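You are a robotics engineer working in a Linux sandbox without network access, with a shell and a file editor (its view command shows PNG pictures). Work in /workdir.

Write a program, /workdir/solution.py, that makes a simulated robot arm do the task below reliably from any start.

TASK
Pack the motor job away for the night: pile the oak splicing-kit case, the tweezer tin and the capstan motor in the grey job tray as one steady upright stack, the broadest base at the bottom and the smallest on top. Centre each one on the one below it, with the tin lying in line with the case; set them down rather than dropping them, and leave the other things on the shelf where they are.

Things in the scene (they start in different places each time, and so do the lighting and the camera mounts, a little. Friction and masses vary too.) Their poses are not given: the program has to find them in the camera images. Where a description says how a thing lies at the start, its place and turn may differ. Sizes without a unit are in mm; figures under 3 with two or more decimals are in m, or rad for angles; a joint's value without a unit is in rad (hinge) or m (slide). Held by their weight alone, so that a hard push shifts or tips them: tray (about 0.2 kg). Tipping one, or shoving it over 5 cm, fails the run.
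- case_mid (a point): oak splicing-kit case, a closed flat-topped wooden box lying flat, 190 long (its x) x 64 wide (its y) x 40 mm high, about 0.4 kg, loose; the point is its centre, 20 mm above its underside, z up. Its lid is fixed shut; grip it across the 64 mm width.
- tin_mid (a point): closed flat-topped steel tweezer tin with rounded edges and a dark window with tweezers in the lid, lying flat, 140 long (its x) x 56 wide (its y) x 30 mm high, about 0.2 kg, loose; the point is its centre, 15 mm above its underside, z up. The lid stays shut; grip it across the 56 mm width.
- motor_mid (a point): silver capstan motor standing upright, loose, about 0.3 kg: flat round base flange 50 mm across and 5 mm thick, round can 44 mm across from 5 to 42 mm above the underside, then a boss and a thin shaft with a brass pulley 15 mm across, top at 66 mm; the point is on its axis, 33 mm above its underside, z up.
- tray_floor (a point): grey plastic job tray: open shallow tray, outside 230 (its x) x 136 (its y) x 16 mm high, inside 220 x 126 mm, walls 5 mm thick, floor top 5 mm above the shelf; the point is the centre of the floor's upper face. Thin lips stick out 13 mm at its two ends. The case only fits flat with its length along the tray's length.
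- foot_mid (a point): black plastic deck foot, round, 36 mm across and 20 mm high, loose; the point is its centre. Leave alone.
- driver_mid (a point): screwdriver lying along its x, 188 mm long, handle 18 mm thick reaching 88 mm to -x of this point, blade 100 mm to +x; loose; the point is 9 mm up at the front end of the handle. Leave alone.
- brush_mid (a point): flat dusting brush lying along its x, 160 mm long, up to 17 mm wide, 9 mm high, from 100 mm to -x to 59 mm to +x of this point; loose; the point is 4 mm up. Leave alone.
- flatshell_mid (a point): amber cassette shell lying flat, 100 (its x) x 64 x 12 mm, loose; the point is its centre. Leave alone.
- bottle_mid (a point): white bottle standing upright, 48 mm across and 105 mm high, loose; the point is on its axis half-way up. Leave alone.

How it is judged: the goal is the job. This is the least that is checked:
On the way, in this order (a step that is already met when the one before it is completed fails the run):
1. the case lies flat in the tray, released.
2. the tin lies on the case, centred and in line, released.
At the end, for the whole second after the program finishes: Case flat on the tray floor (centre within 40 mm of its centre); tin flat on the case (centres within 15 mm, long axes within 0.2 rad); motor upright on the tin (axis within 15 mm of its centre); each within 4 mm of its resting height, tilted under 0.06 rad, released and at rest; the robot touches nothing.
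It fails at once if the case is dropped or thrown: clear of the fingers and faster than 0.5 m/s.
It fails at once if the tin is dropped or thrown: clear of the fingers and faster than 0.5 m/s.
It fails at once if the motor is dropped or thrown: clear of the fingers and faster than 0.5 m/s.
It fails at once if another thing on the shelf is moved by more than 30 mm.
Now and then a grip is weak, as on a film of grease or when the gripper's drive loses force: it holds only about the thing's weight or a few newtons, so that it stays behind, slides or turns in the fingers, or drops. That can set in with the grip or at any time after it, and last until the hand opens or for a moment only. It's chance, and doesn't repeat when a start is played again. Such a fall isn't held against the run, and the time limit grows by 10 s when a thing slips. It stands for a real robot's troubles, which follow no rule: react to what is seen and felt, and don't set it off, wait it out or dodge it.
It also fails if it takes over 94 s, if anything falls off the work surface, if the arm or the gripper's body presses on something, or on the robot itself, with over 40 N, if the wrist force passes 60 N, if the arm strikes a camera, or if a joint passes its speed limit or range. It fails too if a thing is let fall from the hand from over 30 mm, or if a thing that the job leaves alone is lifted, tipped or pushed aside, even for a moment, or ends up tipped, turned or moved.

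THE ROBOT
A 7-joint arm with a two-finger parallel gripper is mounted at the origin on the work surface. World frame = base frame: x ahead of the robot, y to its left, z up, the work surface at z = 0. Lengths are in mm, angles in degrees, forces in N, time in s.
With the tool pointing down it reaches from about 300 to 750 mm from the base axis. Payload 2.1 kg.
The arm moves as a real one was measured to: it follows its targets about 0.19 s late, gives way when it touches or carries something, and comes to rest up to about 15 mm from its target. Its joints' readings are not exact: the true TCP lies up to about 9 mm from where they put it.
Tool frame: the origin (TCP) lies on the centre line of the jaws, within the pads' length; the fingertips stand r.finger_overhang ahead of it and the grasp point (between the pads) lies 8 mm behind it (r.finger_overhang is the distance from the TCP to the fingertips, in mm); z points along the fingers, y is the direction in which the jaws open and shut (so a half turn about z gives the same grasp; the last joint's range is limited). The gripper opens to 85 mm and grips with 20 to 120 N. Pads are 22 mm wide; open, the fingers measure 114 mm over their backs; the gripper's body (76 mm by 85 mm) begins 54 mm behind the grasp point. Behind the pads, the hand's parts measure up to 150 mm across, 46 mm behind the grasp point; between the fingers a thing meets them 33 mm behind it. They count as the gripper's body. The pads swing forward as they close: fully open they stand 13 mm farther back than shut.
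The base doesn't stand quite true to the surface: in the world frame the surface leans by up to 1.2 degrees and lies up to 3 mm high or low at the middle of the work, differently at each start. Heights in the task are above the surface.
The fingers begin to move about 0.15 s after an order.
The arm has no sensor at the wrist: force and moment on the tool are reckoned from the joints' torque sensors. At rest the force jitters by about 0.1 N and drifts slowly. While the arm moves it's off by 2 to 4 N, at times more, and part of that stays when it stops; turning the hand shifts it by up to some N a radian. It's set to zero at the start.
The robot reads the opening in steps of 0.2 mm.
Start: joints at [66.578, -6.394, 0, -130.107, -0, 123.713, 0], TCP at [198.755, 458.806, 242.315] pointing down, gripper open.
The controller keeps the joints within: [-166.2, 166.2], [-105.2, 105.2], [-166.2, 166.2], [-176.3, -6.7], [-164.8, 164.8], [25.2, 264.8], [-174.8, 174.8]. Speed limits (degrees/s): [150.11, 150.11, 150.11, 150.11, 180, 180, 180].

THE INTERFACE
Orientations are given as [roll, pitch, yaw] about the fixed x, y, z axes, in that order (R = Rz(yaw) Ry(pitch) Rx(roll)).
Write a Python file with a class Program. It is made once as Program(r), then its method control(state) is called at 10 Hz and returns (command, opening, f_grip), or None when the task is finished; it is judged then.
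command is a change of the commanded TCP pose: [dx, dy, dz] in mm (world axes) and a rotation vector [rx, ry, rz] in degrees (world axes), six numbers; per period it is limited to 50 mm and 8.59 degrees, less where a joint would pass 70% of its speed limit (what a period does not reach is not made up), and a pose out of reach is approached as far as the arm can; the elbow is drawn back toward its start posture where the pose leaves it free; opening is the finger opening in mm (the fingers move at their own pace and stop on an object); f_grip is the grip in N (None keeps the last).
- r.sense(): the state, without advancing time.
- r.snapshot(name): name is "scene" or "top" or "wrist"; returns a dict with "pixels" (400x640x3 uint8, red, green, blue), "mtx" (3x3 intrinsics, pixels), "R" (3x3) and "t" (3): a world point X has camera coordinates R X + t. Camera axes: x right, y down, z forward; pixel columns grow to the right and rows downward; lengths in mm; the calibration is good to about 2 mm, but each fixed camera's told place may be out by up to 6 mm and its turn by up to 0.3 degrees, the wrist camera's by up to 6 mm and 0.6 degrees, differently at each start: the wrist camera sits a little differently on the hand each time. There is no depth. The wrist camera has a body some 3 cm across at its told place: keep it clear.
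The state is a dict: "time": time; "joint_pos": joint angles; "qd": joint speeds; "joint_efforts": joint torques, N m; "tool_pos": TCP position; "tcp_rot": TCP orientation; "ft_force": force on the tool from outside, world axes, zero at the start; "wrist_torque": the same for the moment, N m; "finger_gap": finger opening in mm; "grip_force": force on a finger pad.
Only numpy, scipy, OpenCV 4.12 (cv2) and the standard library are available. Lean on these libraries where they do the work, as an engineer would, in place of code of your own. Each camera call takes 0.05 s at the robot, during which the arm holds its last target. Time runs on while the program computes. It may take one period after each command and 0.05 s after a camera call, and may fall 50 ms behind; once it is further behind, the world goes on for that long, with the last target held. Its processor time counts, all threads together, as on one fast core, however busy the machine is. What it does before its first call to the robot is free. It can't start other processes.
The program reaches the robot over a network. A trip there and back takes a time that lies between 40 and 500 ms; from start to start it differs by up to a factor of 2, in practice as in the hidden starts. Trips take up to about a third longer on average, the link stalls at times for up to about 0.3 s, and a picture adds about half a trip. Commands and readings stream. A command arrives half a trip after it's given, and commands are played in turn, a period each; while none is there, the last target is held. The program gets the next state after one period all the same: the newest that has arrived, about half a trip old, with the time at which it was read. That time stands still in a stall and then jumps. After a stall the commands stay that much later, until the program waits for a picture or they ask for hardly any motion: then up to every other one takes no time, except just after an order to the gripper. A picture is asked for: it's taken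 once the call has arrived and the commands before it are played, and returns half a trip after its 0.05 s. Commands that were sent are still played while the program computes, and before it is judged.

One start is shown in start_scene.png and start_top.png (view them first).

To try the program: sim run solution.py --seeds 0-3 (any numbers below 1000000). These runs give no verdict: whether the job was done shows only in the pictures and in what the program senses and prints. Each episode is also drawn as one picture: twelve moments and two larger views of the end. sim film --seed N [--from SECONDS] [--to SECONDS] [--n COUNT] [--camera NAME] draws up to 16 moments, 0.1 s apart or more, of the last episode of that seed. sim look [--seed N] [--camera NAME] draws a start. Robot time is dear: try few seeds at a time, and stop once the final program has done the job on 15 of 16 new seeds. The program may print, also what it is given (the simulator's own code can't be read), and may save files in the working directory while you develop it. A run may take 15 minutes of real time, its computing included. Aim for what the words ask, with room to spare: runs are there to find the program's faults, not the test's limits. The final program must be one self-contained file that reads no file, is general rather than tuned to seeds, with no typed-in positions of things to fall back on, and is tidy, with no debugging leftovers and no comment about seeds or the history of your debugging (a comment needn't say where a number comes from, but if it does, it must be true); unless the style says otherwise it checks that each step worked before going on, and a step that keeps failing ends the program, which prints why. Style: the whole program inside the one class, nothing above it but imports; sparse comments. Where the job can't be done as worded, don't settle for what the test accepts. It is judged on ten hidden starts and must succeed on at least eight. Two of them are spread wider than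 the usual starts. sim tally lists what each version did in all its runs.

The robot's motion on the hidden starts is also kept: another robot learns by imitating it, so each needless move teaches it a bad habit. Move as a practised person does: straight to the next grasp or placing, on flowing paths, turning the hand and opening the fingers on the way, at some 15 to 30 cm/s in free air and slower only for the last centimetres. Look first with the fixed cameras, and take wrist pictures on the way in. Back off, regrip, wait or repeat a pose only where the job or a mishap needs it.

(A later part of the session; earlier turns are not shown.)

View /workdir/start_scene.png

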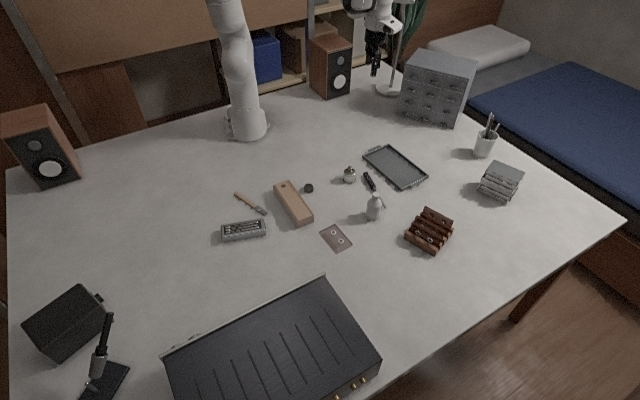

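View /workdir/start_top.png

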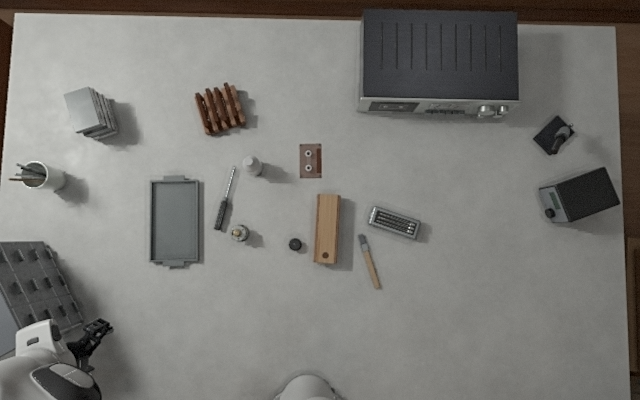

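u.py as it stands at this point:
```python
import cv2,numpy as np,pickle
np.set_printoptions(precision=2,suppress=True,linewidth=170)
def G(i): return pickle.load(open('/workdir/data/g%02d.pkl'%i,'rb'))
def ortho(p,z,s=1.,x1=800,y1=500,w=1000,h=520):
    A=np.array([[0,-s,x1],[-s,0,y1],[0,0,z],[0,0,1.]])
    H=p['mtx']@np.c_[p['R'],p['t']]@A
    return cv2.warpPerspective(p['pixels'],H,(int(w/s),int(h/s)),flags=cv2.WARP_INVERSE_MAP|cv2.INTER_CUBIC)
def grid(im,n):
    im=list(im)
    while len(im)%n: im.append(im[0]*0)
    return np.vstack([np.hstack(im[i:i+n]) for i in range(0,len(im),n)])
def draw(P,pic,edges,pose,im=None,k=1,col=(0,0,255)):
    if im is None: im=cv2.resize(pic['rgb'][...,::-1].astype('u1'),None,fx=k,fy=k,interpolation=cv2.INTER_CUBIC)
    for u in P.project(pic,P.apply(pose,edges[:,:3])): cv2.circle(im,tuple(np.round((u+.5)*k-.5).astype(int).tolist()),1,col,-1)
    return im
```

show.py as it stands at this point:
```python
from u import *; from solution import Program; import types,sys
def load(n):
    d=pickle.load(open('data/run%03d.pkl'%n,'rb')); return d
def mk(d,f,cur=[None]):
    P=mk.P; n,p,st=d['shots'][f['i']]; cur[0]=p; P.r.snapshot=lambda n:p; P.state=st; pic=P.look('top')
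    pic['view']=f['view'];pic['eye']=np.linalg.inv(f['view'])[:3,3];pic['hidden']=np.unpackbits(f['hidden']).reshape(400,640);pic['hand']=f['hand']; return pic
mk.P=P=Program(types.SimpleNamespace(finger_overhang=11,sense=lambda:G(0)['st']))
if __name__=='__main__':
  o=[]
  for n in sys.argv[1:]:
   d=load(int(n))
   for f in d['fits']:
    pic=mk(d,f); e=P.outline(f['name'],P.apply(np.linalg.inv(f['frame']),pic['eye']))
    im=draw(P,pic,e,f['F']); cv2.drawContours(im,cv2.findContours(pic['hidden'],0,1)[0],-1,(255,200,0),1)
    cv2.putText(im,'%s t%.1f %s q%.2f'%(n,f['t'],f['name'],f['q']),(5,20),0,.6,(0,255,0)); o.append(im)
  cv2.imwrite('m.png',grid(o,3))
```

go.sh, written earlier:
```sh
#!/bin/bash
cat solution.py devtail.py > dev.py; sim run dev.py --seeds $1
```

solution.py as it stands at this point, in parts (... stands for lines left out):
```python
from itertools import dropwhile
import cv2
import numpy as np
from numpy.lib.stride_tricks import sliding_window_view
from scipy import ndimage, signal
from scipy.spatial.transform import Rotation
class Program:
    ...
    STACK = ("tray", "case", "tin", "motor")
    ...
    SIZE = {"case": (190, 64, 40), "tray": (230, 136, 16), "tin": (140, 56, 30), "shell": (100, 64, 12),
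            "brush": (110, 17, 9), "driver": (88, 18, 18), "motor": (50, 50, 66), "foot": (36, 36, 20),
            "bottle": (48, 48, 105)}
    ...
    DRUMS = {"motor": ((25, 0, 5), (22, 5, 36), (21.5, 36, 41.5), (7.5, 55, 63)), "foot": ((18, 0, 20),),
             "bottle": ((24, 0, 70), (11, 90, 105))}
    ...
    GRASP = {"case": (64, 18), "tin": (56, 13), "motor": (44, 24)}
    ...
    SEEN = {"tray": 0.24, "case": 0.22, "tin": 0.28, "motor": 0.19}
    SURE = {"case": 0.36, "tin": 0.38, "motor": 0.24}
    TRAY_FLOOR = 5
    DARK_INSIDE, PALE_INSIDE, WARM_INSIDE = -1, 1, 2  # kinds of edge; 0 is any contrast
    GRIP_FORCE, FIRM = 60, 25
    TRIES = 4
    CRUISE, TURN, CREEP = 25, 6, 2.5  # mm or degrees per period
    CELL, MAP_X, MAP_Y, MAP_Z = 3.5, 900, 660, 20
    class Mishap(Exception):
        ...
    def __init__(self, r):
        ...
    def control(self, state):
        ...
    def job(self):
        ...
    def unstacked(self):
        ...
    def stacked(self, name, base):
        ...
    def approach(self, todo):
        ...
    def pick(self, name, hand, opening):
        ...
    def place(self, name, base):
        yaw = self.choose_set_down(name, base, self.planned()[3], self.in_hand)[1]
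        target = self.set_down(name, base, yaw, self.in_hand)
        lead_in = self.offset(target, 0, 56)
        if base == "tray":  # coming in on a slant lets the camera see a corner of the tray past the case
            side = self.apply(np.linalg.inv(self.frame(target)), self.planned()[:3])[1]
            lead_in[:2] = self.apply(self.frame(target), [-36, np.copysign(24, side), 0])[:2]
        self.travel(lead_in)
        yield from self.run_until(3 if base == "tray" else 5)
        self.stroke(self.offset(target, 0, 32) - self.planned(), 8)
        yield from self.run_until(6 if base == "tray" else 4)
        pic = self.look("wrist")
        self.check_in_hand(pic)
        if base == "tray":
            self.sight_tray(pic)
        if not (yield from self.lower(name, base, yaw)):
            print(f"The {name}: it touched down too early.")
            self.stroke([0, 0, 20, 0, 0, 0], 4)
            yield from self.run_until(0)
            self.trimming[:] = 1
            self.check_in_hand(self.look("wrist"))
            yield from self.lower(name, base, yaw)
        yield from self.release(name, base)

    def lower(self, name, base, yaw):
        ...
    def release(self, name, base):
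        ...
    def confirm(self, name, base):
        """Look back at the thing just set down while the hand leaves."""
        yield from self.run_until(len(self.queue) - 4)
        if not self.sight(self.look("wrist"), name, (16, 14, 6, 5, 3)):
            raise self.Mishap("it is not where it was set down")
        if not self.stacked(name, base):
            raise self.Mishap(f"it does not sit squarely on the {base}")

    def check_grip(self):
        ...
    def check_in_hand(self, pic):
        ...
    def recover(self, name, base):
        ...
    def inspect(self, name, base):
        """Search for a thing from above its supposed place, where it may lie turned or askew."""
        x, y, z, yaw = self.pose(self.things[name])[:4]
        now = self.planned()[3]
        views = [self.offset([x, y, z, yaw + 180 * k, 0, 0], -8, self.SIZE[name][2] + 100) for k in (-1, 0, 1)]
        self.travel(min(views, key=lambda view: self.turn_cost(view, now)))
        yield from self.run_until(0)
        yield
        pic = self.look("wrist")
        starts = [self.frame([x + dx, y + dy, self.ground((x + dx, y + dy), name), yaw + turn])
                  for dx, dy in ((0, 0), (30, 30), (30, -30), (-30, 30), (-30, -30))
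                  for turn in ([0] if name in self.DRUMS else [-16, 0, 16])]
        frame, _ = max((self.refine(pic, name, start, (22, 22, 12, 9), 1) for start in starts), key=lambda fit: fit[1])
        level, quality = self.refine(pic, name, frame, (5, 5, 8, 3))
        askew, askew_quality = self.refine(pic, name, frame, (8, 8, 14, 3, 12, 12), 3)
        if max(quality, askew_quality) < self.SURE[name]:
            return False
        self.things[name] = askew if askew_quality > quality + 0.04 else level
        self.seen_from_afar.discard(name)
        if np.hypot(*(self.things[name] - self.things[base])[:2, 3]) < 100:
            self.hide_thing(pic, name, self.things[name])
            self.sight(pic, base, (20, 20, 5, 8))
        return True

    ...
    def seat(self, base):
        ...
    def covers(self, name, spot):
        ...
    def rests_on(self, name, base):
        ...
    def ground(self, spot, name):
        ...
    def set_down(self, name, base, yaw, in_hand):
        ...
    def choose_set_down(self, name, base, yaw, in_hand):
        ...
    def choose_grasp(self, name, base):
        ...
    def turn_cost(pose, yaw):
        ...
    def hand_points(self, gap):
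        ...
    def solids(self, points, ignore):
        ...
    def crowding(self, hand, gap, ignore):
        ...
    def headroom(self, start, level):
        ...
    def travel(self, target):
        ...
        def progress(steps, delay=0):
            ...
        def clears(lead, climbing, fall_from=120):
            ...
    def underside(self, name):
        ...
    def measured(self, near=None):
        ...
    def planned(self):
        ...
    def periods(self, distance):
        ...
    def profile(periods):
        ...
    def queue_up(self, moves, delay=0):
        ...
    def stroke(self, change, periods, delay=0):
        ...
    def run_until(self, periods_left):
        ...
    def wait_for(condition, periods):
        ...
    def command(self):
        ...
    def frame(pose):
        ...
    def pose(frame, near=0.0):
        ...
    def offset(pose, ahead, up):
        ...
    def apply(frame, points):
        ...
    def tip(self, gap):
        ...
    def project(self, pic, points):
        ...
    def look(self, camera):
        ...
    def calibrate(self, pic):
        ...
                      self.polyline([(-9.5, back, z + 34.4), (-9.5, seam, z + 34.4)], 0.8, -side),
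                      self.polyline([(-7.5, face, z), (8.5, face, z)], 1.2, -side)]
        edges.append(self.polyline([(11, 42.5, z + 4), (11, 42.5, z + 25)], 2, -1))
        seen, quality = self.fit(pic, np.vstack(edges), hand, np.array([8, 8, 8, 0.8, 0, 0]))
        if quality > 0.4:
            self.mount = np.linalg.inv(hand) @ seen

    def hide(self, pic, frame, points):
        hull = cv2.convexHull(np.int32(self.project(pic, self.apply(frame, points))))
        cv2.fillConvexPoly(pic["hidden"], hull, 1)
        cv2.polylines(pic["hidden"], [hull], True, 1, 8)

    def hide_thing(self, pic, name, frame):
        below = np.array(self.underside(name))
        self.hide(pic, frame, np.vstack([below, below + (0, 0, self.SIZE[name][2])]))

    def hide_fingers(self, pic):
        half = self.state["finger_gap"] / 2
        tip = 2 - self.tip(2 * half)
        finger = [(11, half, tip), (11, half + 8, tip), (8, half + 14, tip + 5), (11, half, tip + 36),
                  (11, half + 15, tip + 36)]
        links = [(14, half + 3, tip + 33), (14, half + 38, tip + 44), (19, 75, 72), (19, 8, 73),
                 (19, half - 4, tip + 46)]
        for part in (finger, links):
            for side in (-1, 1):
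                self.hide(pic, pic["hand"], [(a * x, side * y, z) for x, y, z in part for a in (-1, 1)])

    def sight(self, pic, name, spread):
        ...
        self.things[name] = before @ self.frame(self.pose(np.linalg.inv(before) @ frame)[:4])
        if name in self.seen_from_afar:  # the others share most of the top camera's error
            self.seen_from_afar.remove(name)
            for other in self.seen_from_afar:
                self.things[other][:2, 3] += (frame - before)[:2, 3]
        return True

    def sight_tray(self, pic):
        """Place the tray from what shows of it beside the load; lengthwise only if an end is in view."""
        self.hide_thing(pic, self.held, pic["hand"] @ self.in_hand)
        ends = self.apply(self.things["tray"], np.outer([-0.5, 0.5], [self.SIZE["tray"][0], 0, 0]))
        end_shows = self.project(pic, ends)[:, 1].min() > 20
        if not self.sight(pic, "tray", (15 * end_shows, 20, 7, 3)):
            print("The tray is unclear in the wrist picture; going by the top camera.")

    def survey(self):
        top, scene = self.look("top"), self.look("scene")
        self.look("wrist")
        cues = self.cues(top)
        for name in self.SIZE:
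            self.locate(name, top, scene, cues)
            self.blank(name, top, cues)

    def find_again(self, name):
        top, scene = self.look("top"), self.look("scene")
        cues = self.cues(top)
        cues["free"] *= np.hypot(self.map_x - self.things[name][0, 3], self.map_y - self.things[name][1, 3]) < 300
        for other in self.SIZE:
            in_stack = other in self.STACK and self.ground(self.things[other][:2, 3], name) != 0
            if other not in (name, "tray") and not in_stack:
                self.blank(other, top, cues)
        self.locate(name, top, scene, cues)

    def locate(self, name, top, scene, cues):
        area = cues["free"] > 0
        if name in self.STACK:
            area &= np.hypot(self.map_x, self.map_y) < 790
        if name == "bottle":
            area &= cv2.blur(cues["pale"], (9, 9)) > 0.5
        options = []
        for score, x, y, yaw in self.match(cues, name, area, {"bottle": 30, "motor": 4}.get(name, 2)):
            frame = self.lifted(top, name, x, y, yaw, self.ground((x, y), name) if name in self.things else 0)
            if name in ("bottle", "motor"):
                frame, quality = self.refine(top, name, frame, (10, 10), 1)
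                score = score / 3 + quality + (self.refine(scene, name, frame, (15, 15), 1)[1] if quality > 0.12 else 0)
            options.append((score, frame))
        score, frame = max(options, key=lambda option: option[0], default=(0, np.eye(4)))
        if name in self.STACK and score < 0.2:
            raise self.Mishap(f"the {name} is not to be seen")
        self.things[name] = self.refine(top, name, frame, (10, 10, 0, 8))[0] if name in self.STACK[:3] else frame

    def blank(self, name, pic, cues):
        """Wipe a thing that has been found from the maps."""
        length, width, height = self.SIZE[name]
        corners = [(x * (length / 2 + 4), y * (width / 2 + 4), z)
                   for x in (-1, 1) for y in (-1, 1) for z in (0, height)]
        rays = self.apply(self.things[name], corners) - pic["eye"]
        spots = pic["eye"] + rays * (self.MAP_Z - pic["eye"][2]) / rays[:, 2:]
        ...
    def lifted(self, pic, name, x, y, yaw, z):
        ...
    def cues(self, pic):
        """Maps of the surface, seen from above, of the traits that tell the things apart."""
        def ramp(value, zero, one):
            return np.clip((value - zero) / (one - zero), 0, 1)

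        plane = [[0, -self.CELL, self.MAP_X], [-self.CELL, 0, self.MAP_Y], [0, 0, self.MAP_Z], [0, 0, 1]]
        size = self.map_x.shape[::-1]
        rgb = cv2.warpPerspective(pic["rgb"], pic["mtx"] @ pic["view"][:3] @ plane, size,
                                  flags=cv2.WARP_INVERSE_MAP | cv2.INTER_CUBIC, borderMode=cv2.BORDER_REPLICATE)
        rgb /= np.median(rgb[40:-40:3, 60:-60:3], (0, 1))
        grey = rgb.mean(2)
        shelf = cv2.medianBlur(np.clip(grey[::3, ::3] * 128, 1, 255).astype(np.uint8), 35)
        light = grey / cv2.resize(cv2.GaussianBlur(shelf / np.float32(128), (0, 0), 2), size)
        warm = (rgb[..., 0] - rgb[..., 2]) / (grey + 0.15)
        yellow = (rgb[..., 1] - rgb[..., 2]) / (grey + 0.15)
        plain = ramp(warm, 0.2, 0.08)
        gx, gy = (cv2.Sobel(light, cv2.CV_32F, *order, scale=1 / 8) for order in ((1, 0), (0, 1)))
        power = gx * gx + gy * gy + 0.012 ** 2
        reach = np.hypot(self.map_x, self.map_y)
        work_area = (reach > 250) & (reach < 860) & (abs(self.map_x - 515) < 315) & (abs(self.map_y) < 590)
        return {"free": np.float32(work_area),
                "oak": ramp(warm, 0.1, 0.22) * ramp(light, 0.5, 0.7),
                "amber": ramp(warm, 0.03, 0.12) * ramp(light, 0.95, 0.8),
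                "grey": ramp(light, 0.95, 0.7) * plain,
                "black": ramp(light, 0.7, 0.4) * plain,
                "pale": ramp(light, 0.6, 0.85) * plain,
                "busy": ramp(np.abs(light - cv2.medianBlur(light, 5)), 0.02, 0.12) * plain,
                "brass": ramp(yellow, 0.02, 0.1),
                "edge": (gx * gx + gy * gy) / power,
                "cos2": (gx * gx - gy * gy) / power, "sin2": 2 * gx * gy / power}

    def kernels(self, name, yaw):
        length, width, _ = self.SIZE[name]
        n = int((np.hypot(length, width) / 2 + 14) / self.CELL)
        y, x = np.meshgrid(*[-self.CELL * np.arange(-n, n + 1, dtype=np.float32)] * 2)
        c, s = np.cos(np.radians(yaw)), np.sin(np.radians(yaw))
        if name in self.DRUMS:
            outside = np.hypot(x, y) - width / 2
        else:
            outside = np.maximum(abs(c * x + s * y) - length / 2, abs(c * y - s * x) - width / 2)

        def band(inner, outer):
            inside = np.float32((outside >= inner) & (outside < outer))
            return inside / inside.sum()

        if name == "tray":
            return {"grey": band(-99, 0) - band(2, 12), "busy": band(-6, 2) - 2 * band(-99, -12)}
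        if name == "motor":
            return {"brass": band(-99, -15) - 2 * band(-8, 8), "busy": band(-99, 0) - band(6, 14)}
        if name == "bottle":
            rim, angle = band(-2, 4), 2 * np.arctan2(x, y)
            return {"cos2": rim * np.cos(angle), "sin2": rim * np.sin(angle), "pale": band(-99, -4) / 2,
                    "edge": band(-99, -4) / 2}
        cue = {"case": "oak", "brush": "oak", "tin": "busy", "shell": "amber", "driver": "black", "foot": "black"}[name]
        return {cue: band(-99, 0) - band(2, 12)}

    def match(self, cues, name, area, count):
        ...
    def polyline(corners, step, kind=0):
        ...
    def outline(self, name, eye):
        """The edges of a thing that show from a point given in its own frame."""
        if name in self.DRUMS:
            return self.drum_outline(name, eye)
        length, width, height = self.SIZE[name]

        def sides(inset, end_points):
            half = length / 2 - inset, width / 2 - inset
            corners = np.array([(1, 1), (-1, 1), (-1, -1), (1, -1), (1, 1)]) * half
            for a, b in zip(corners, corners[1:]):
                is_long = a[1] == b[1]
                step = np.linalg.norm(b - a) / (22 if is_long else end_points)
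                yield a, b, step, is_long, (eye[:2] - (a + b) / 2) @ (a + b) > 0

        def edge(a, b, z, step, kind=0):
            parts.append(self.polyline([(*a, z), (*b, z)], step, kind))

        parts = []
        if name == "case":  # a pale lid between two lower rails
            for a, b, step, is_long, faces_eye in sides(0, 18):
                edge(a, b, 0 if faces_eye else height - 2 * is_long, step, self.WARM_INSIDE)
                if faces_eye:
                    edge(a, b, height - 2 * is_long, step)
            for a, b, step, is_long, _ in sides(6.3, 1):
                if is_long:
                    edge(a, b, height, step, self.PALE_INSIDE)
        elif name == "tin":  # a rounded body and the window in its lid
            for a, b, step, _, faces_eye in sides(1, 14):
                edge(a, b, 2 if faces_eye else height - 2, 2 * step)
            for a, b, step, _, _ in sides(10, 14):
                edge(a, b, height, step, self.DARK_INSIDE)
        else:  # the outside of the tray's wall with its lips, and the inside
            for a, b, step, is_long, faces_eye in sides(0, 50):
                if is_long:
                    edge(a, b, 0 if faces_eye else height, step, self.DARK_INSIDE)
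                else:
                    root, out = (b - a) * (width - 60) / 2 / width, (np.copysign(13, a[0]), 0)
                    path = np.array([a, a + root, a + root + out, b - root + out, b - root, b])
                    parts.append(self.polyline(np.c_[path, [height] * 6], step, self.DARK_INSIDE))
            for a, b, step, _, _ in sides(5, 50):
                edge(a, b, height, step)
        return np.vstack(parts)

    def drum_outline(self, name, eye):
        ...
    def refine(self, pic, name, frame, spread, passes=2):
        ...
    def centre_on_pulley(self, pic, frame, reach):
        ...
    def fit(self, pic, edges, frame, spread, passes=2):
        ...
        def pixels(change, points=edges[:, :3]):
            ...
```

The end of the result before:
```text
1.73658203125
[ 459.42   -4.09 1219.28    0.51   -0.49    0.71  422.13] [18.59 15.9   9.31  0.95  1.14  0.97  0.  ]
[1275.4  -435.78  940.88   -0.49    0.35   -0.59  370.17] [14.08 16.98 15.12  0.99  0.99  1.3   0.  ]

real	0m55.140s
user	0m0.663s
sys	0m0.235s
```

```bash
cd /workdir && for s in $(seq 1010 1139); do p=$(sim look --seed $s --camera top | awk '{print $2}'); mv $p looks/top_$s.png; done; cp pics/look_7.png looks/top_0201.png; ls looks | wc -l
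cat > t8.py <<'E'
from u import *; from solution import Program; import time,types,sys,glob
from scipy.spatial.transform import Rotation as Ro
Rm=Ro.from_matrix([G(i)['top']['R'] for i in range(24)]).mean().as_matrix(); eye=np.mean([-G(i)['top']['R'].T@G(i)['top']['t'] for i in range(24)],0)
def cases():
    for f in sorted(glob.glob('looks/top_*')):
        d=G(0); d['top']=dict(d['top'],R=Rm,t=-Rm@eye,pixels=cv2.imread(f)[...,::-1].copy()); d['scene']['pixels']=d['scene']['pixels']*0+100
        yield f[10:14],d
    for i in range(24): yield 'g%d'%i,G(i)
    for f in sorted(glob.glob('data/run*')):
        r=pickle.load(open(f,'rb')); d={n:p for n,p,_ in r['shots'][:3]}; d['st']=r['shots'][2][2]; yield f[5:11],d
cur=[G(0)]
P=Program(types.SimpleNamespace(finger_overhang=11,sense=lambda:cur[0]['st'],snapshot=lambda n:cur[0][n]))
def survey(d):
    cur[0]=d; P.things={}; P.told=None; P.state=d['st']
    try: P.survey()
    except P.Mishap as e: print('MISHAP',e)
def tile(k):
    pic=P.look('top'); im=cv2.resize(pic['rgb'][...,::-1].astype('u1'),None,fx=1,fy=1)
    col=dict(tray=(0,255,0),case=(0,0,255),tin=(255,0,255),motor=(0,255,255),bottle=(255,0,0))
    for n,F in P.things.items():
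        l,w,h=P.SIZE[n]; q=P.project(pic,P.apply(F,[(a*(l/2+8),b*(w/2+8),h/2) for a,b in((1,1),(1,-1),(-1,-1),(-1,1))]))
        cv2.polylines(im,[np.int32(q.round())],True,col.get(n,(255,255,255)),1,cv2.LINE_AA)
    im=im[95:345,95:565].copy(); cv2.putText(im,k,(3,14),0,.5,(0,255,0)); return im
if __name__=='__main__':
    o=[];X=[];T=[]
    for k,d in cases():
        t=time.time();survey(d);T.append(time.time()-t); top=P.look('top')
        q=[P.refine(top,n,P.things[n],(2,2,0,1))[1] if n in P.things else 0 for n in P.STACK+('bottle',)]
        X.append([np.r_[P.pose(P.things[n])[[0,1,3]],np.hypot(*P.things[n][:2,3])] if n in P.things else np.zeros(4) for n in P.STACK]); o.append((q,k,tile(k)))
    Q=np.array([a[0] for a in o]); X=np.array(X); print('time',np.mean(T))
    for j,n in enumerate(P.STACK+('bottle',)): print(n,np.sort(Q[:,j])[:10],np.median(Q[:,j]))
    for j,n in enumerate(P.STACK): print(n,np.sort(X[:,j],0)[:2].round(),np.sort(X[:,j],0)[-2:].round())
    worst=list(dict.fromkeys(i for j in range(5) for i in np.argsort(Q[:,j])[:4]))
    for i in worst: print(o[i][1],Q[i])
    cv2.imwrite('m.png',grid([o[i][2] for i in worst],4)); pickle.dump(o,open('tiles.pkl','wb'))
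E
python3 t8.py
```

View /workdir/m.png

```text
141
time 0.649613588251532
tray [0.07 0.11 0.11 0.13 0.18 0.2  0.21 0.21 0.22 0.23] 0.35342674750786324
case [0.29 0.38 0.38 0.4  0.4  0.4  0.41 0.42 0.42 0.42] 0.46768904895317265
tin [0.31 0.31 0.31 0.31 0.32 0.33 0.36 0.37 0.37 0.37] 0.45534271664089626
motor [0.27 0.27 0.28 0.28 0.28 0.28 0.28 0.28 0.29 0.29] 0.3390335954938616
bottle [0.14 0.16 0.16 0.17 0.18 0.18 0.19 0.19 0.2  0.2 ] 0.2664820883009169
tray [[ 251. -490.  -87.  291.]
 [ 325. -468.   -6.  412.]] [[627. 469.   8. 710.]
 [637. 487.  70. 737.]]
case [[ 356. -500.  -94.  403.]
 [ 357. -489.  -93.  423.]] [[612. 473.  83. 718.]
 [623. 480.  85. 726.]]
tin [[ 310. -486.  -95.  411.]
 [ 335. -483.  -94.  420.]] [[620. 469.  84. 704.]
 [622. 478.  84. 709.]]
motor [[ 322. -478.    0.  406.]
 [ 327. -470.    0.  424.]] [[610. 465.   0. 705.]
 [621. 468.   0. 743.]]
run021 [0.07 0.51 0.46 0.33 0.28]
1012 [0.11 0.5  0.53 0.34 0.28]
1007 [0.11 0.47 0.44 0.27 0.32]
1019 [0.13 0.46 0.48 0.33 0.28]
1081 [0.21 0.29 0.5  0.28 0.24]
1001 [0.31 0.38 0.49 0.35 0.21]
1031 [0.38 0.38 0.31 0.28 0.2 ]
g15 [0.28 0.4  0.45 0.3  0.28]
1055 [0.38 0.48 0.31 0.31 0.21]
1132 [0.31 0.45 0.31 0.35 0.28]
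1090 [0.3  0.45 0.31 0.33 0.29]
1112 [0.34 0.46 0.49 0.27 0.29]
1022 [0.32 0.5  0.47 0.28 0.27]
1061 [0.34 0.51 0.5  0.28 0.27]
1133 [0.37 0.5  0.44 0.3  0.14]
1006 [0.33 0.44 0.39 0.34 0.16]
1126 [0.41 0.53 0.46 0.33 0.16]
1044 [0.35 0.46 0.5  0.37 0.17]
```

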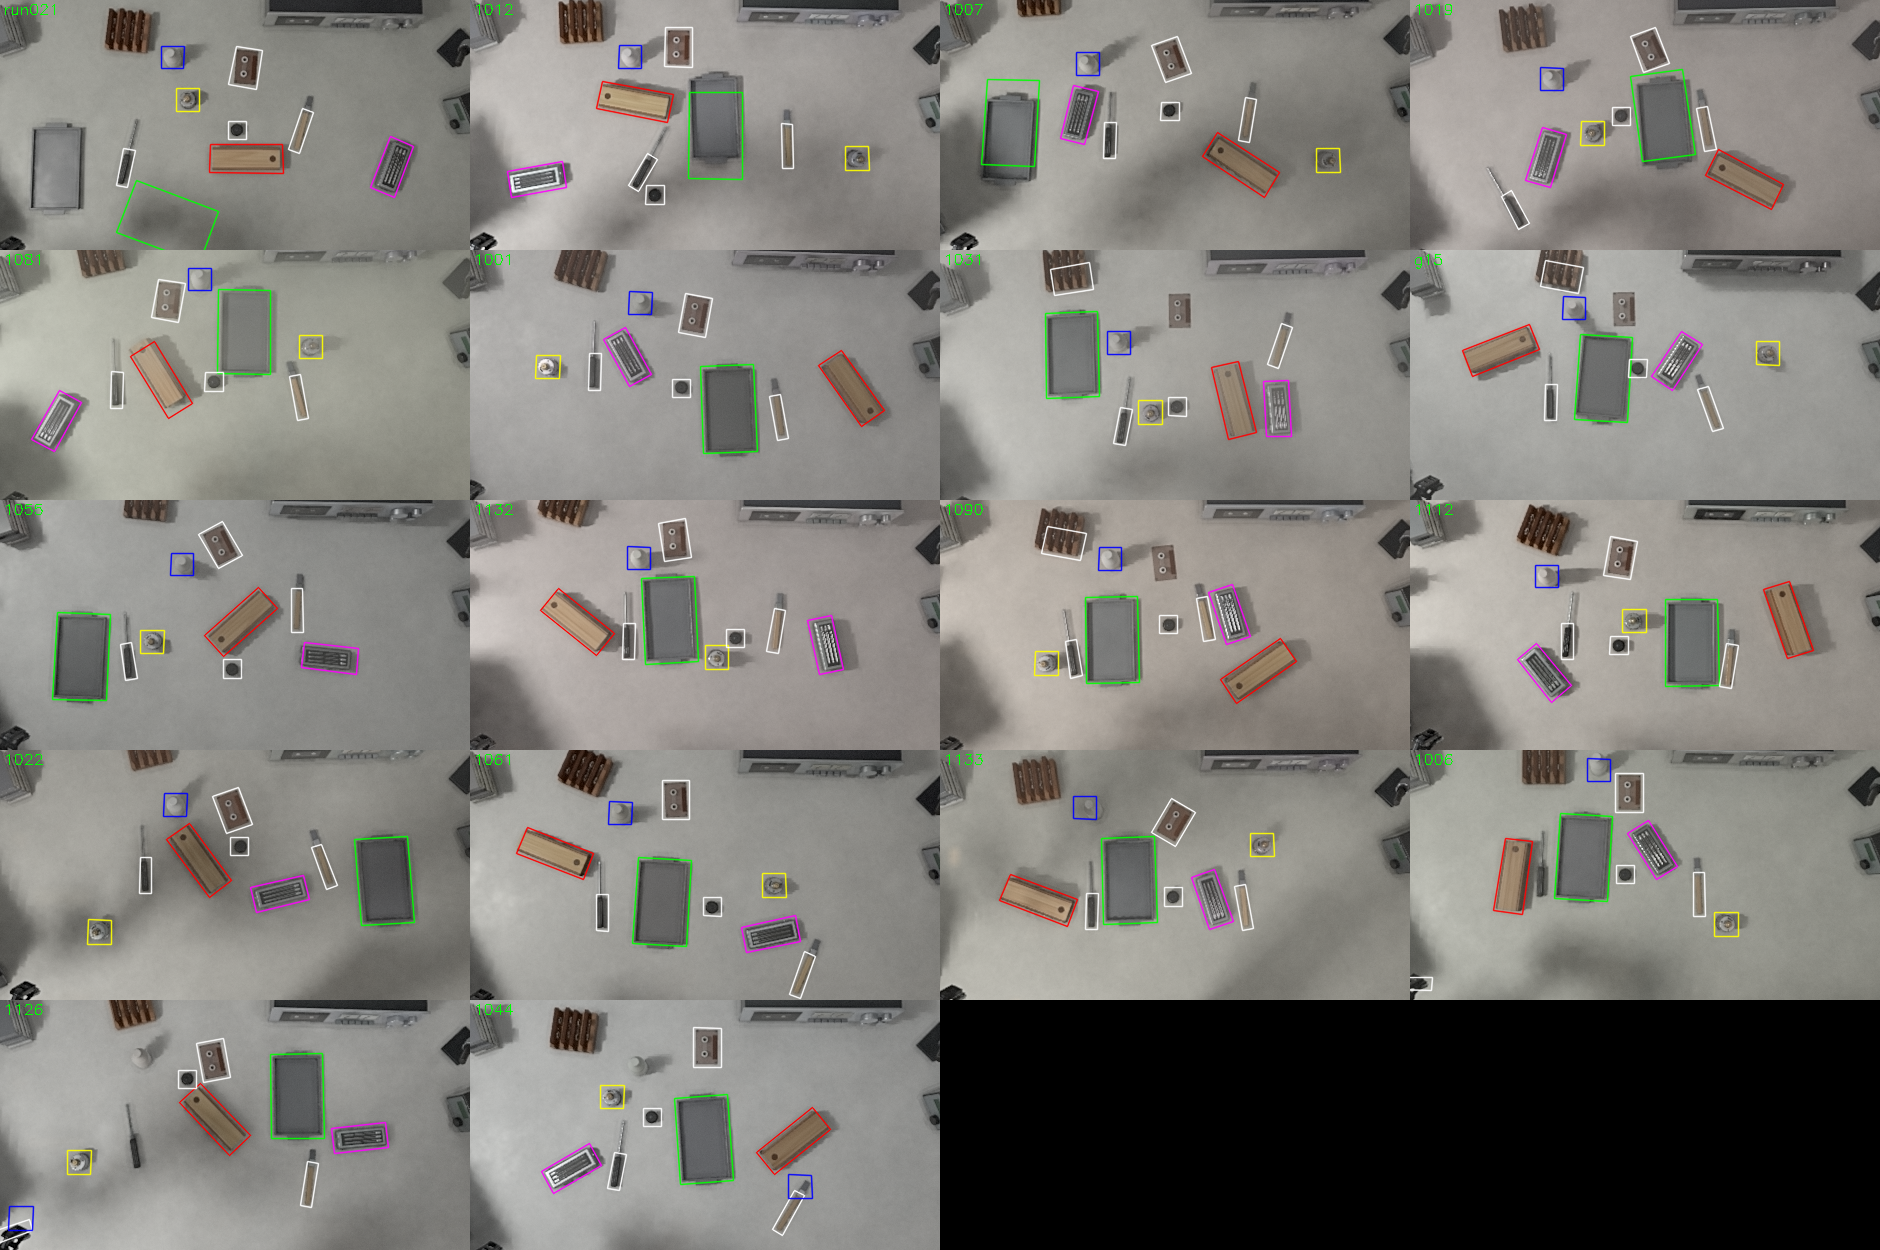

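```bash
cd /workdir && cp solution.py backup_v50.py && python3 - <<'E'
s=open('solution.py').read()
def rep(a,b):
    global s
    assert s.count(a)==1,a
    s=s.replace(a,b)
rep('''        if name in self.DRUMS:
            outside = np.hypot(x, y) - width / 2
        else:
            outside = np.maximum(abs(c * x + s * y) - length / 2, abs(c * y - s * x) - width / 2)
''','''        if name in self.DRUMS:
            outside, normal = np.hypot(x, y) - width / 2, np.arctan2(x, y)
        else:
            past_end, past_side = abs(c * x + s * y) - length / 2, abs(c * y - s * x) - width / 2
            outside, normal = np.maximum(past_end, past_side), np.radians(90 * (past_end > past_side) - yaw)
''')
rep('''        if name == "tray":
            return {"grey": band(-99, 0) - band(2, 12), "busy": band(-6, 2) - 2 * band(-99, -12)}
''','''        def contour(rim):
            return {"cos2": np.float32(rim * np.cos(2 * normal)), "sin2": np.float32(rim * np.sin(2 * normal))}

        if name == "tray":
            return {**contour(2 * band(-8, 4)), "grey": (band(-99, 0) - band(2, 12)) / 2,
                    "edge": band(-8, 4) - band(-99, -16)}
''')
rep('''            rim, angle = band(-2, 4), 2 * np.arctan2(x, y)
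            return {"cos2": rim * np.cos(angle), "sin2": rim * np.sin(angle), "pale": band(-99, -4) / 2,
                    "edge": band(-99, -4) / 2}
''','''            return {**contour(band(-2, 4)), "pale": band(-99, -4) / 2, "edge": band(-99, -4) / 2}
        if name == "shell":
            return {"amber": band(-99, 0) - 2 * band(2, 12)}
''')
rep('''"tin": "busy", "shell": "amber", "driver"''','''"tin": "busy", "driver"''')
rep('''{"bottle": 30, "motor": 4}.get(name, 2)):''','''{"bottle": 30, "motor": 4, "tray": 4}.get(name, 2)):''')
rep('''            options.append((score, frame))
        score, frame = max(options, key=lambda option: option[0], default=(0, np.eye(4)))
        if name in self.STACK and score < 0.2:
            raise self.Mishap(f"the {name} is not to be seen")
        self.things[name] = self.refine(top, name, frame, (10, 10, 0, 8))[0] if name in self.STACK[:3] else frame

    def blank(self, name, pic, cues):
        """Wipe a thing that has been found from the maps."""
        length, width, height = self.SIZE[name]
        corners = [(x * (length / 2 + 4), y * (width / 2 + 4), z)
                   for x in (-1, 1) for y in (-1, 1) for z in (0, height)]
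        rays = self.apply(self.things[name], corners) - pic["eye"]
''','''            elif name in self.STACK:
                frame, quality = self.refine(top, name, frame, (16, 12, 0, 8), 1)
                score = score / 3 + quality
            options.append((score, frame))
        score, frame = max(options, key=lambda option: option[0], default=(0, np.eye(4)))
        if name in self.STACK and score < 0.25:
            raise self.Mishap(f"the {name} is not to be seen")
        self.things[name] = self.refine(top, name, frame, (4, 4, 0, 2), 1)[0] if name in self.STACK[:3] else frame

    def corners(self, name, frame, margin=0):
        length, width, height = self.SIZE[name]
        return self.apply(frame, [(x * (length / 2 + margin), y * (width / 2 + margin), z)
                                  for x in (-1, 1) for y in (-1, 1) for z in (0, height)])

    def blank(self, pic, cues, points):
        """Wipe a known body from the maps."""
        rays = points - pic["eye"]
''')
rep('''            self.blank(name, top, cues)
''','''            self.blank(top, cues, self.corners(name, self.things[name], 4))
''')
rep('''                self.blank(other, top, cues)
''','''                self.blank(top, cues, self.corners(other, self.things[other], 4))
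''')
rep('''        return {"free": np.float32(work_area),''','''        cues = {"free": np.float32(work_area),''')
rep('''"sin2": 2 * gx * gy / power}
''','''"sin2": 2 * gx * gy / power}
        self.blank(pic, cues, self.apply(self.frame(self.measured()), 1.2 * self.hand_points(85)))
        return cues
''')
rep('''    def hide(self, pic, frame, points):
        hull = cv2.convexHull(np.int32(self.project(pic, self.apply(frame, points))))
''','''    def hide(self, pic, points):
        hull = cv2.convexHull(np.int32(self.project(pic, points)))
''')
rep('''    def hide_thing(self, pic, name, frame):
        below = np.array(self.underside(name))
        self.hide(pic, frame, np.vstack([below, below + (0, 0, self.SIZE[name][2])]))

''','')
rep('''self.hide(pic, pic["hand"], [(a * x, side * y, z) for x, y, z in part for a in (-1, 1)])''','''self.hide(pic, self.apply(pic["hand"], [(a * x, side * y, z) for x, y, z in part for a in (-1, 1)]))''')
rep('''self.hide_thing(pic, name, self.things[name])''','''self.hide(pic, self.corners(name, self.things[name]))''')
rep('''self.hide_thing(pic, self.held, pic["hand"] @ self.in_hand)''','''self.hide(pic, self.corners(self.held, pic["hand"] @ self.in_hand))''')
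open('solution.py','w').write(s)
E
python3 t8.py
```

View /workdir/m.png

```text
time 0.7840473333144571
tray [0.2  0.27 0.27 0.27 0.27 0.28 0.28 0.28 0.29 0.29] 0.35295962048815444
case [0.38 0.39 0.39 0.4  0.4  0.4  0.42 0.42 0.42 0.42] 0.46939803332817265
tin [0.31 0.32 0.33 0.35 0.36 0.37 0.37 0.38 0.38 0.38] 0.4567577573988173
motor [0.27 0.27 0.27 0.28 0.28 0.28 0.28 0.28 0.28 0.28] 0.3373989002124683
bottle [0.14 0.16 0.16 0.17 0.17 0.19 0.19 0.19 0.2  0.2 ] 0.2659858465194702
tray [[ 324. -491.   -6.  413.]
 [ 333. -469.   -6.  419.]] [[627. 468.   6. 708.]
 [632. 486.   7. 731.]]
case [[ 355. -502.  -94.  403.]
 [ 357. -490.  -93.  423.]] [[612. 474.  83. 719.]
 [623. 480.  85. 726.]]
tin [[ 309. -487.  -95.  410.]
 [ 335. -483.  -93.  420.]] [[621. 469.  84. 704.]
 [622. 478.  85. 709.]]
motor [[ 321. -478.    0.  407.]
 [ 327. -470.    0.  424.]] [[610. 465.   0. 705.]
 [621. 468.   0. 742.]]
1081 [0.2  0.39 0.5  0.29 0.23]
1034 [0.27 0.48 0.47 0.34 0.35]
g16 [0.27 0.48 0.43 0.37 0.31]
1010 [0.27 0.44 0.31 0.29 0.24]
1031 [0.38 0.38 0.32 0.27 0.2 ]
1001 [0.3  0.39 0.5  0.35 0.22]
1020 [0.36 0.4  0.45 0.36 0.19]
1090 [0.31 0.45 0.33 0.33 0.29]
1132 [0.31 0.45 0.35 0.36 0.28]
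1112 [0.34 0.46 0.48 0.27 0.29]
1007 [0.32 0.47 0.44 0.27 0.32]
1061 [0.35 0.51 0.49 0.28 0.28]
1133 [0.37 0.5  0.43 0.28 0.14]
1006 [0.32 0.44 0.39 0.34 0.16]
1126 [0.41 0.53 0.45 0.33 0.16]
1105 [0.4  0.55 0.37 0.34 0.17]
```

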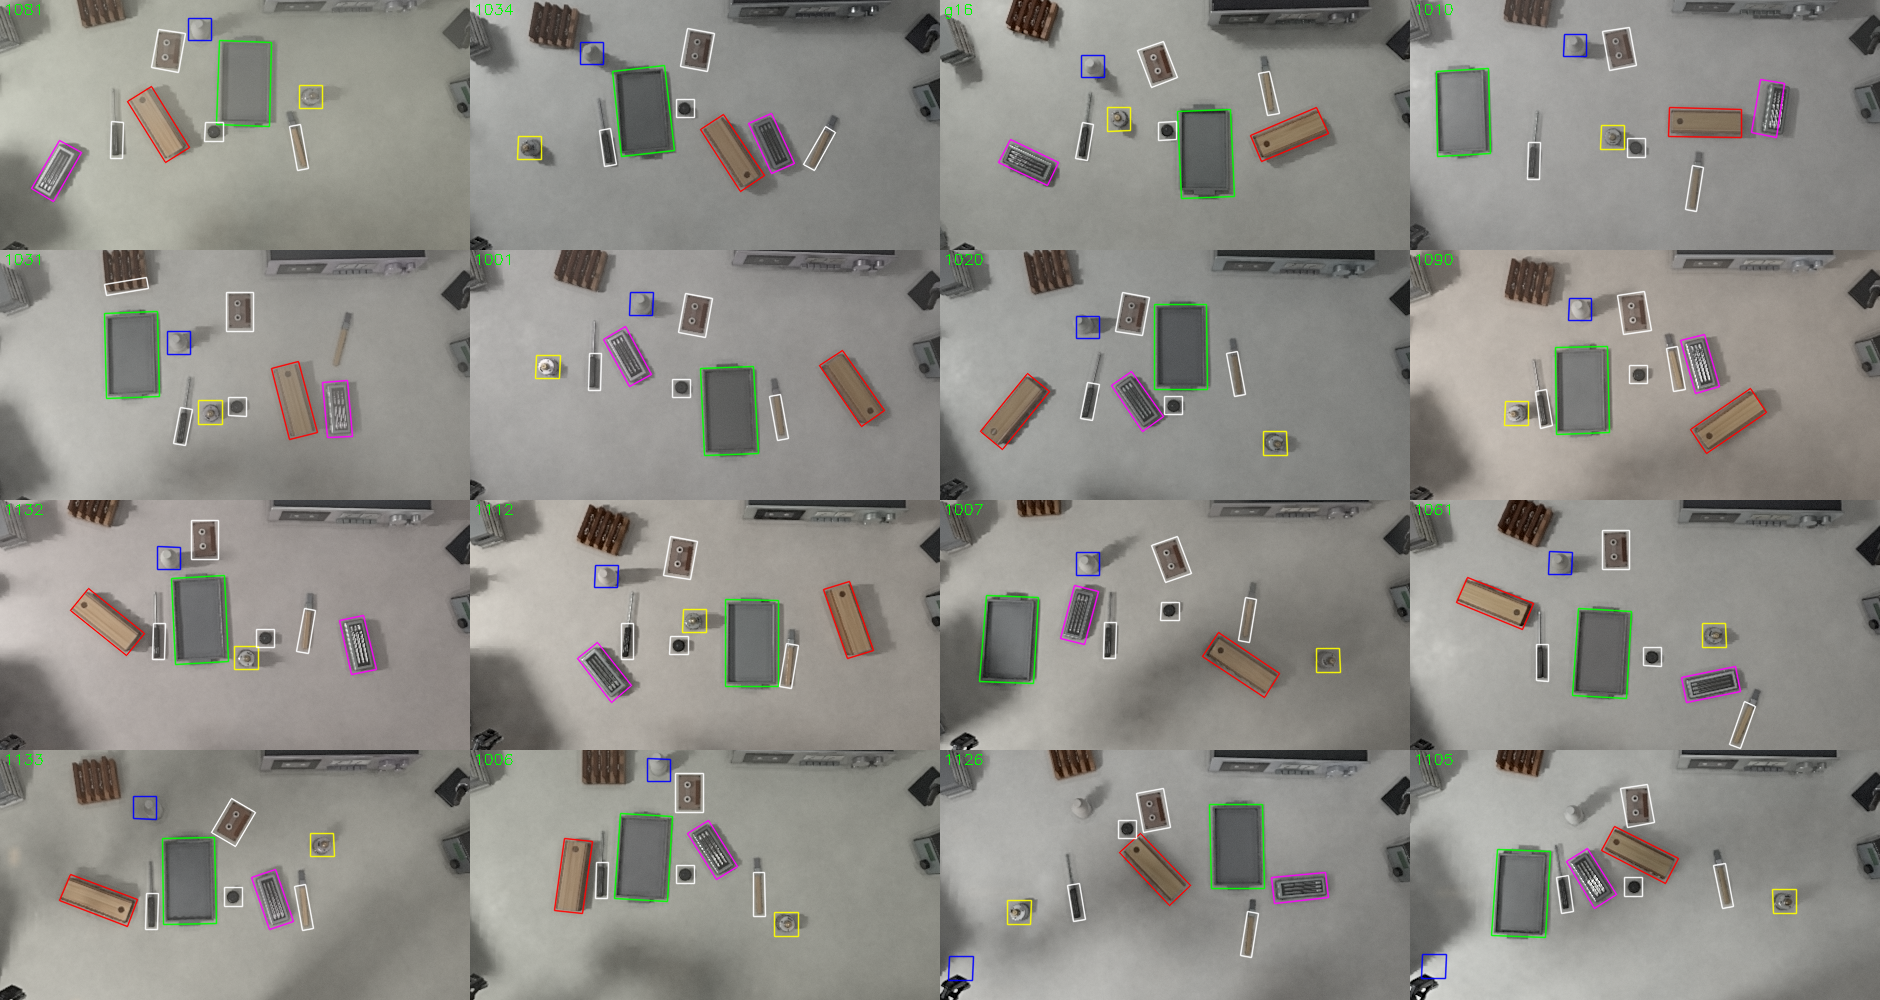

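```bash
cd /workdir && python3 - <<'E'
s=open('solution.py').read()
def rep(a,b):
    global s
    assert s.count(a)==1,a
    s=s.replace(a,b)
rep('''        if not self.sight(self.look("wrist"), name, (16, 14, 6, 5, 3)):
            raise self.Mishap("it is not where it was set down")
        if not self.stacked(name, base):
''','''        pic = self.look("wrist")
        if not self.sight(pic, name, (16, 14, 6, 5, 3)):
            raise self.Mishap("it is not where it was set down")
        if base == "tray":
            self.sight_base(pic, name, base)
        if not self.stacked(name, base):
''')
rep('''            self.hide(pic, self.corners(name, self.things[name]))
            self.sight(pic, base, (20, 20, 5, 8))
''','''            self.sight_base(pic, name, base)
''')
rep('''    def sight_tray(self, pic):''','''    def sight_base(self, pic, name, base):
        """Update the base from what shows of it round the thing; some wrist picture must have shown it by now."""
        self.hide(pic, self.corners(name, self.things[name]))
        if not self.sight(pic, base, (20, 20, 5, 6)) and base in self.seen_from_afar:
            raise self.Mishap(f"the {base} is not where the top camera showed it")

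    def sight_tray(self, pic):''')
rep("1.2 * self.hand_points(85)","1.5 * self.hand_points(85)")
open('solution.py','w').write(s)
E
cat > t9.py <<'E'
from show import *; import time,glob
for n in range(22):
    d=load(n); J=np.array([l['st']['joint_pos'] for l in d['log']]); fs=d['fits']
    tr=[i for i,f in enumerate(fs) if f['name']=='tray']
    if not tr: continue
    cf=[f for f in fs[tr[0]:] if f['name']=='case' and not f['held']]
    if not cf: continue
    f=cf[0]; pic=mk(d,f); T=fs[tr[0]]['F'] if fs[tr[0]]['q']>.2 else fs[tr[0]]['frame']; T=P.frame(P.pose(T)[:4]); T[2,3]=f['frame'][2,3]-5
    P.hide(pic,P.corners('case',f['F'])); t=time.time(); F,q=P.refine(pic,'tray',T,(20,20,5,6)); t=time.time()-t
    print(n,'j4min %.0f'%J[:,3].min(),'q0 %.2f q %.2f t%.3f'%(fs[tr[0]]['q'],q,t),P.pose(np.linalg.inv(T)@f['F'])[:4],P.pose(np.linalg.inv(F)@f['F'])[:4])
E
python3 t9.py
cat > t10.py <<'E'
from t8 import *
E=[]
for k,d in cases():
    survey(d); top=P.look('top'); e=[]
    for n in P.STACK[:3]:
        F,q=max((P.refine(top,n,P.things[n],(16,12,0,5),3) for _ in range(3)),key=lambda f:f[1]); e.append(P.pose(np.linalg.inv(F)@P.things[n])[[0,1,3]])
    E.append(np.r_[np.ravel(e),P.things['bottle'][:2,3]])
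    if np.abs(e).max()>5 or abs(E[-1][-2]-690)>100 or abs(E[-1][-1]-150)>150: print(k,E[-1])
print(np.std(E,0))
E
python3 t10.py
```

```text
0 j4min -149 q0 0.41 q 0.39 t0.095 [ 5.37  0.61  2.43 -0.17] [-10.49   1.51  11.21  -0.4 ]
1 j4min -156 q0 0.36 q 0.33 t0.087 [-4.99 -2.85 -2.2   0.2 ] [-7.19 -5.88 -5.71 -0.2 ]
2 j4min -151 q0 0.49 q 0.39 t0.067 [ 1.66  0.95  0.69 -0.06] [ 5.07  2.04  1.93 -0.06]
3 j4min -149 q0 0.46 q 0.39 t0.071 [-0.13 -0.94  7.26  1.05] [-10.24  -2.97  12.16   1.05]
4 j4min -154 q0 0.53 q 0.51 t0.068 [ 4.51 -1.87  3.76 -0.16] [ 4.67 -0.79  1.67 -0.06]
5 j4min -146 q0 0.42 q 0.37 t0.061 [ 2.51 -0.15  2.56 -0.33] [ 0.43  6.16  2.83 -0.59]
6 j4min -142 q0 0.50 q 0.42 t0.075 [-1.   -1.76  1.77  0.03] [1.5  3.26 1.14 0.53]
7 j4min -160 q0 0.29 q 0.35 t0.064 [ 2.22 -0.81  1.96  0.49] [-0.68  3.9  -1.23  1.08]
8 j4min -151 q0 0.53 q 0.37 t0.071 [ 0.71 -1.8   2.97  0.13] [-2.18  0.85  4.13 -0.32]
9 j4min -163 q0 0.32 q 0.31 t0.066 [ 2.82 -0.64  2.32  0.25] [-4.57  6.81 -0.56  2.4 ]
10 j4min -160 q0 0.43 q 0.38 t0.072 [ 0.8  -1.57  4.22 -0.14] [0.33 0.11 4.53 0.29]
11 j4min -154 q0 0.44 q 0.23 t0.083 [ 5.89  1.43  1.64 -0.25] [ 6.2   6.62  2.92 -0.24]
12 j4min -150 q0 0.50 q 0.41 t0.076 [-11.26 -54.72   1.52  -7.69] [-13.47 -51.3    0.01  -8.03]
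13 j4min -157 q0 0.50 q 0.24 t0.077 [ 5.52  0.31  3.05 -0.17] [-3.14  6.01  2.75 -0.2 ]
14 j4min -150 q0 0.50 q 0.33 t0.064 [ 4.05 -1.1   1.95  0.08] [ 1.49  1.27  3.58 -0.71]
15 j4min -153 q0 0.35 q 0.32 t0.087 [ 2.58  0.84  5.17 -0.05] [-1.52 -4.8  12.12  0.09]
16 j4min -161 q0 0.36 q 0.45 t0.063 [ 0.4  -0.88  6.42  0.74] [-0.23 -3.71  3.87  1.3 ]
17 j4min -164 q0 0.40 q 0.43 t0.071 [9.1  0.04 2.21 0.27] [6.7  3.97 1.51 0.89]
18 j4min -160 q0 0.42 q 0.33 t0.074 [3.34 0.48 3.82 0.4 ] [3.41 1.27 4.15 0.76]
19 j4min -141 q0 0.46 q 0.45 t0.078 [-0.92 -0.12  2.34  0.78] [ 2.23 -0.64  2.12  1.15]
20 j4min -155 q0 0.40 q 0.34 t0.056 [ 1.58 -2.79  3.73 -0.04] [-7.75 -2.36  5.15  0.54]
21 j4min -176 q0 0.03 q 0.07 t0.069 [ 5.37 -6.63  4.2  -0.57] [ -1.99 -18.79   3.46   0.32]
1006 [  0.52   0.19   0.39  -0.     0.    -0.     0.25   0.1   -0.23 804.59  95.41]
1016 [   1.1    -0.22   -0.74   -0.65   -0.13   -0.1    -0.      0.75   -0.17  812.72 -134.98]
1030 [  5.91  -0.6    0.39  -0.79   0.09   0.11  -0.58  -0.57   0.47 680.65 185.6 ]
1044 [  -1.89    0.65   -0.39   -0.84   -0.04   -0.22   -0.37    0.26    0.16  341.37 -295.96]
1046 [   0.35    0.03   -0.13   -0.05    0.06    0.19   -0.28   -0.42    0.08  539.44 -248.  ]
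1101 [  8.36  -0.29   0.23   0.58   0.27   0.24   0.05  -0.44   0.05 664.44 155.29]
1126 [  -0.2    -0.05    0.01   -0.05   -0.18   -0.03   -0.36    0.14    0.02  419.54 -256.36]
[ 1.27  0.65  0.39  0.56  0.32  0.23  0.39  0.29  0.27 46.9  72.36]
```

```bash
cd /workdir && python3 - <<'E'
s=open('solution.py').read()
def rep(a,b):
    global s
    assert s.count(a)==1,a
    s=s.replace(a,b)
rep('''        if base == "tray":
            self.sight_base(pic, name, base)
''','''        if base in self.seen_from_afar:
            self.sight_base(pic, name, base)
''')
rep("(4, 4, 0, 2), 1)[0]","(12, 6, 0, 3))[0]")
open('solution.py','w').write(s)
E
awk 'length>120{print NR": "length}' solution.py; python3 t10.py; python3 t8.py | head -7; ./go.sh 201,1081,1012
```

```text
1006 [ -1.27  -0.86  -0.07  -0.01   0.01   0.    -0.26   0.06   0.17 804.73  95.29]
1013 [ -0.06  -8.66  -0.33  -0.13  -0.06   0.18  -0.01  -0.37   0.09 703.5  125.73]
1016 [   0.28    0.29   -0.17    0.96   -0.69    0.08    0.08   -0.16    0.08  813.18 -134.85]
1044 [   0.74   -0.06   -0.23    0.35   -0.57    0.11   -0.18   -0.33    0.2   340.68 -295.61]
1046 [   0.03    0.56   -0.24    0.14    0.28   -0.08   -0.32   -0.31    0.2   539.52 -248.06]
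1126 [   0.06   -0.43   -0.11    1.06    0.14   -0.      0.02    0.2     0.01  419.57 -256.38]
[ 0.74  0.86  0.34  0.56  0.29  0.19  0.44  0.33  0.25 46.98 72.34]
time 0.7248946689666911
tray [0.21 0.27 0.27 0.27 0.28 0.28 0.28 0.29 0.3  0.3 ] 0.3554434838233056
case [0.38 0.39 0.39 0.4  0.4  0.4  0.41 0.42 0.42 0.42] 0.4698421530527611
tin [0.31 0.31 0.32 0.32 0.36 0.37 0.37 0.38 0.38 0.38] 0.4565229062680845
motor [0.27 0.27 0.27 0.28 0.28 0.28 0.28 0.28 0.28 0.28] 0.33844700404575895
bottle [0.12 0.14 0.16 0.17 0.18 0.18 0.18 0.2  0.2  0.2 ] 0.2665111753675673
tray [[ 324. -490.   -6.  413.]
seed 201: ran (34.68 s, 0.53 s of it while the program computed)
  peaks (forces smoothed over 0.04 s; joint_speed as a share of its limit): {'wrist_N': 12.86, 'joint_speed': 0.45}
  printed:
    3.8 see case q0.50 [429.5 -79.6  -7.   90.8] d [-6.5 -0.5 -7.   0.4  0.   0. ]
    8.3 inhand q0.58 0.58 [  0.5   0.  -21.6   0.    0.1   0. ] [  0.5   0.1 -20.8  -0.    0.9  -0. ]
    8.3 see tray q0.37 [402.4 460.9   2.7   1.6] d [2.5 6.7 2.7 0.8 0.  0. ]
    11.3 see case q0.50 [410.9 462.5   4.2   1. ] d [ 5.   1.1 -1.8 -0.5  0.   0. ]
       STACKED case [ 8.5  1.3  3.2 -0.7]
    15.4 see tin q0.50 [ 405.8 -504.   -11.5  -22.2] d [ -1.1 -18.6 -11.5   0.3   0.    0. ]
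    21.6 inhand q0.52 0.52 [ -2.1   0.  -19.    0.    0.2   0. ] [ -2.6   0.  -16.7   0.    0.8   0. ]
    24.3 see tin q0.52 [416.5 464.1  47.1   0. ] d [ 2.1  0.5  0.6 -0.8  0.   0. ]
       STACKED tin [ 5.6  1.5 42.8 -0.9]
    26.2 see motor q0.33 [599.6  84.8  -3.9   1. ] d [12.8  7.4 -3.9  0.   0.   0. ]
    30.3 inhand q0.34 0.34 [ -1.1  -0.  -33.4   0.    0.    0. ] [ -2.4   0.7 -33.4   0.   -0.8   0. ]
    33.2 see motor q0.30 [420.7 464.2  73.8   0.7] d [ 2.3  0.  -0.2  0.   0.   0. ]
       STACKED motor [ 4.2  0.2 26.7  0.6]
    Stack complete.
    data/run024.pkl
seed 1081: ran (27.67 s, 0.61 s of it while the program computed)
  peaks (forces smoothed over 0.04 s; joint_speed as a share of its limit): {'wrist_N': 12.31, 'joint_speed': 0.23}
  printed:
    3.1 see case q0.53 [514.7 171.1  -4.9  31.1] d [ -1.6 -11.8  -4.9   0.4   0.    0. ]
    6.4 inhand q0.57 0.57 [ -2.6   0.  -24.1   0.    0.2   0. ] [ -2.6   0.2 -22.1   0.3   0.8   0. ]
    6.4 see tray q0.38 [622.2 -72.8  -0.2  -1.9] d [-2.7  4.7 -0.2  0.5  0.   0. ]
    9.5 see case q0.49 [628.  -73.    2.2  -1.5] d [ 3.1 -2.3 -1.4  0.5  0.   0. ]
       STACKED case [ 5.8 -0.   3.6  0.4]
    12.1 see tin q0.50 [394.7 454.8  -6.5 -29.7] d [ 5.  -0.1 -6.5  0.3  0.   0. ]
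    16.8 inhand q0.54 0.54 [ -2.3  -0.  -21.8   0.    0.5   0. ] [ -3.3  -0.1 -20.2   0.   -1.7   0. ]
    19.4 see tin q0.53 [626.8 -73.1  44.3  -0.8] d [-1.2 -0.3 -0.9  0.6  0.   0. ]
       STACKED tin [-1.2 -0.2 42.1  0.7]
    20.4 see motor q0.32 [ 572.9 -262.1    2.3   -1.5] d [-8.1 -9.7  2.3  0.   0.   0. ]
    23.5 inhand q0.34 0.34 [ -1.    0.  -35.5   0.    0.    0. ] [ -0.4   0.5 -36.1   0.    0.5  -0. ]
    26.2 see motor q0.32 [630.8 -74.5  72.6  -1.4] d [ 2.3 -1.  -0.4  0.   0.   0. ]
       STACKED motor [ 4.  -1.3 28.3 -0.7]
    Stack complete.
    data/run022.pkl
seed 1012: ran (30.07 s, 0.47 s of it while the program computed)
  peaks (forces smoothed over 0.04 s; joint_speed as a share of its limit): {'wrist_N': 11.62, 'joint_speed': 0.26}
  printed:
    3.4 see case q0.48 [581.5 157.8  -2.5  80.3] d [-5.8  1.5 -2.5  0.2  0.   0. ]
    7.1 inhand q0.52 0.52 [ -2.2   0.  -21.2   0.    0.5   0. ] [ -2.1   0.2 -19.9   0.1   2.7   0. ]
    7.1 see tray q0.40 [541.1 -66.1   1.1   3.3] d [-2.8  6.3  1.1  1.5  0.   0. ]
    10.1 see case q0.48 [547.5 -66.9   5.4   2.8] d [ 4.1 -1.7 -2.5 -0.5  0.   0. ]
       STACKED case [ 6.3 -1.2  2.5 -0.5]
    12.4 see tin q0.50 [360.2 432.4  -8.7 101.5] d [-1.  -3.1 -8.7  0.2  0.   0. ]
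    17.0 inhand q0.55 0.55 [ -0.2   0.  -19.1   0.   -0.2   0. ] [  0.2  -0.  -15.   -0.3   0.1   0. ]
    19.6 see tin q0.51 [549.6 -68.1  48.3   2.2] d [ 0.1 -0.6 -0.7 -0.1  0.   0. ]
       STACKED tin [ 2.1 -1.3 42.9 -0.6]
    21.6 see motor q0.29 [ 422.5 -472.1    3.8    2.8] d [-7.5 -8.1  3.8  0.   0.   0. ]
    25.6 inhand q0.33 0.33 [ -1.6  -0.  -32.6   0.    0.3   0. ] [  0.3   1.  -31.    0.    2.1  -0. ]
    28.6 see motor q0.31 [551.1 -70.6  75.5   2.8] d [ 1.2 -2.   1.4  0.   0.   0. ]
       STACKED motor [ 1.4 -2.6 27.2  0.6]
    Stack complete.
    data/run023.pkl
seed 201 drawn, picture: /workdir/pics/film_54_201.png
seed 1012 drawn, picture: /workdir/pics/film_54_1012.png
seed 1081 drawn, picture: /workdir/pics/film_54_1081.png
3 run
```

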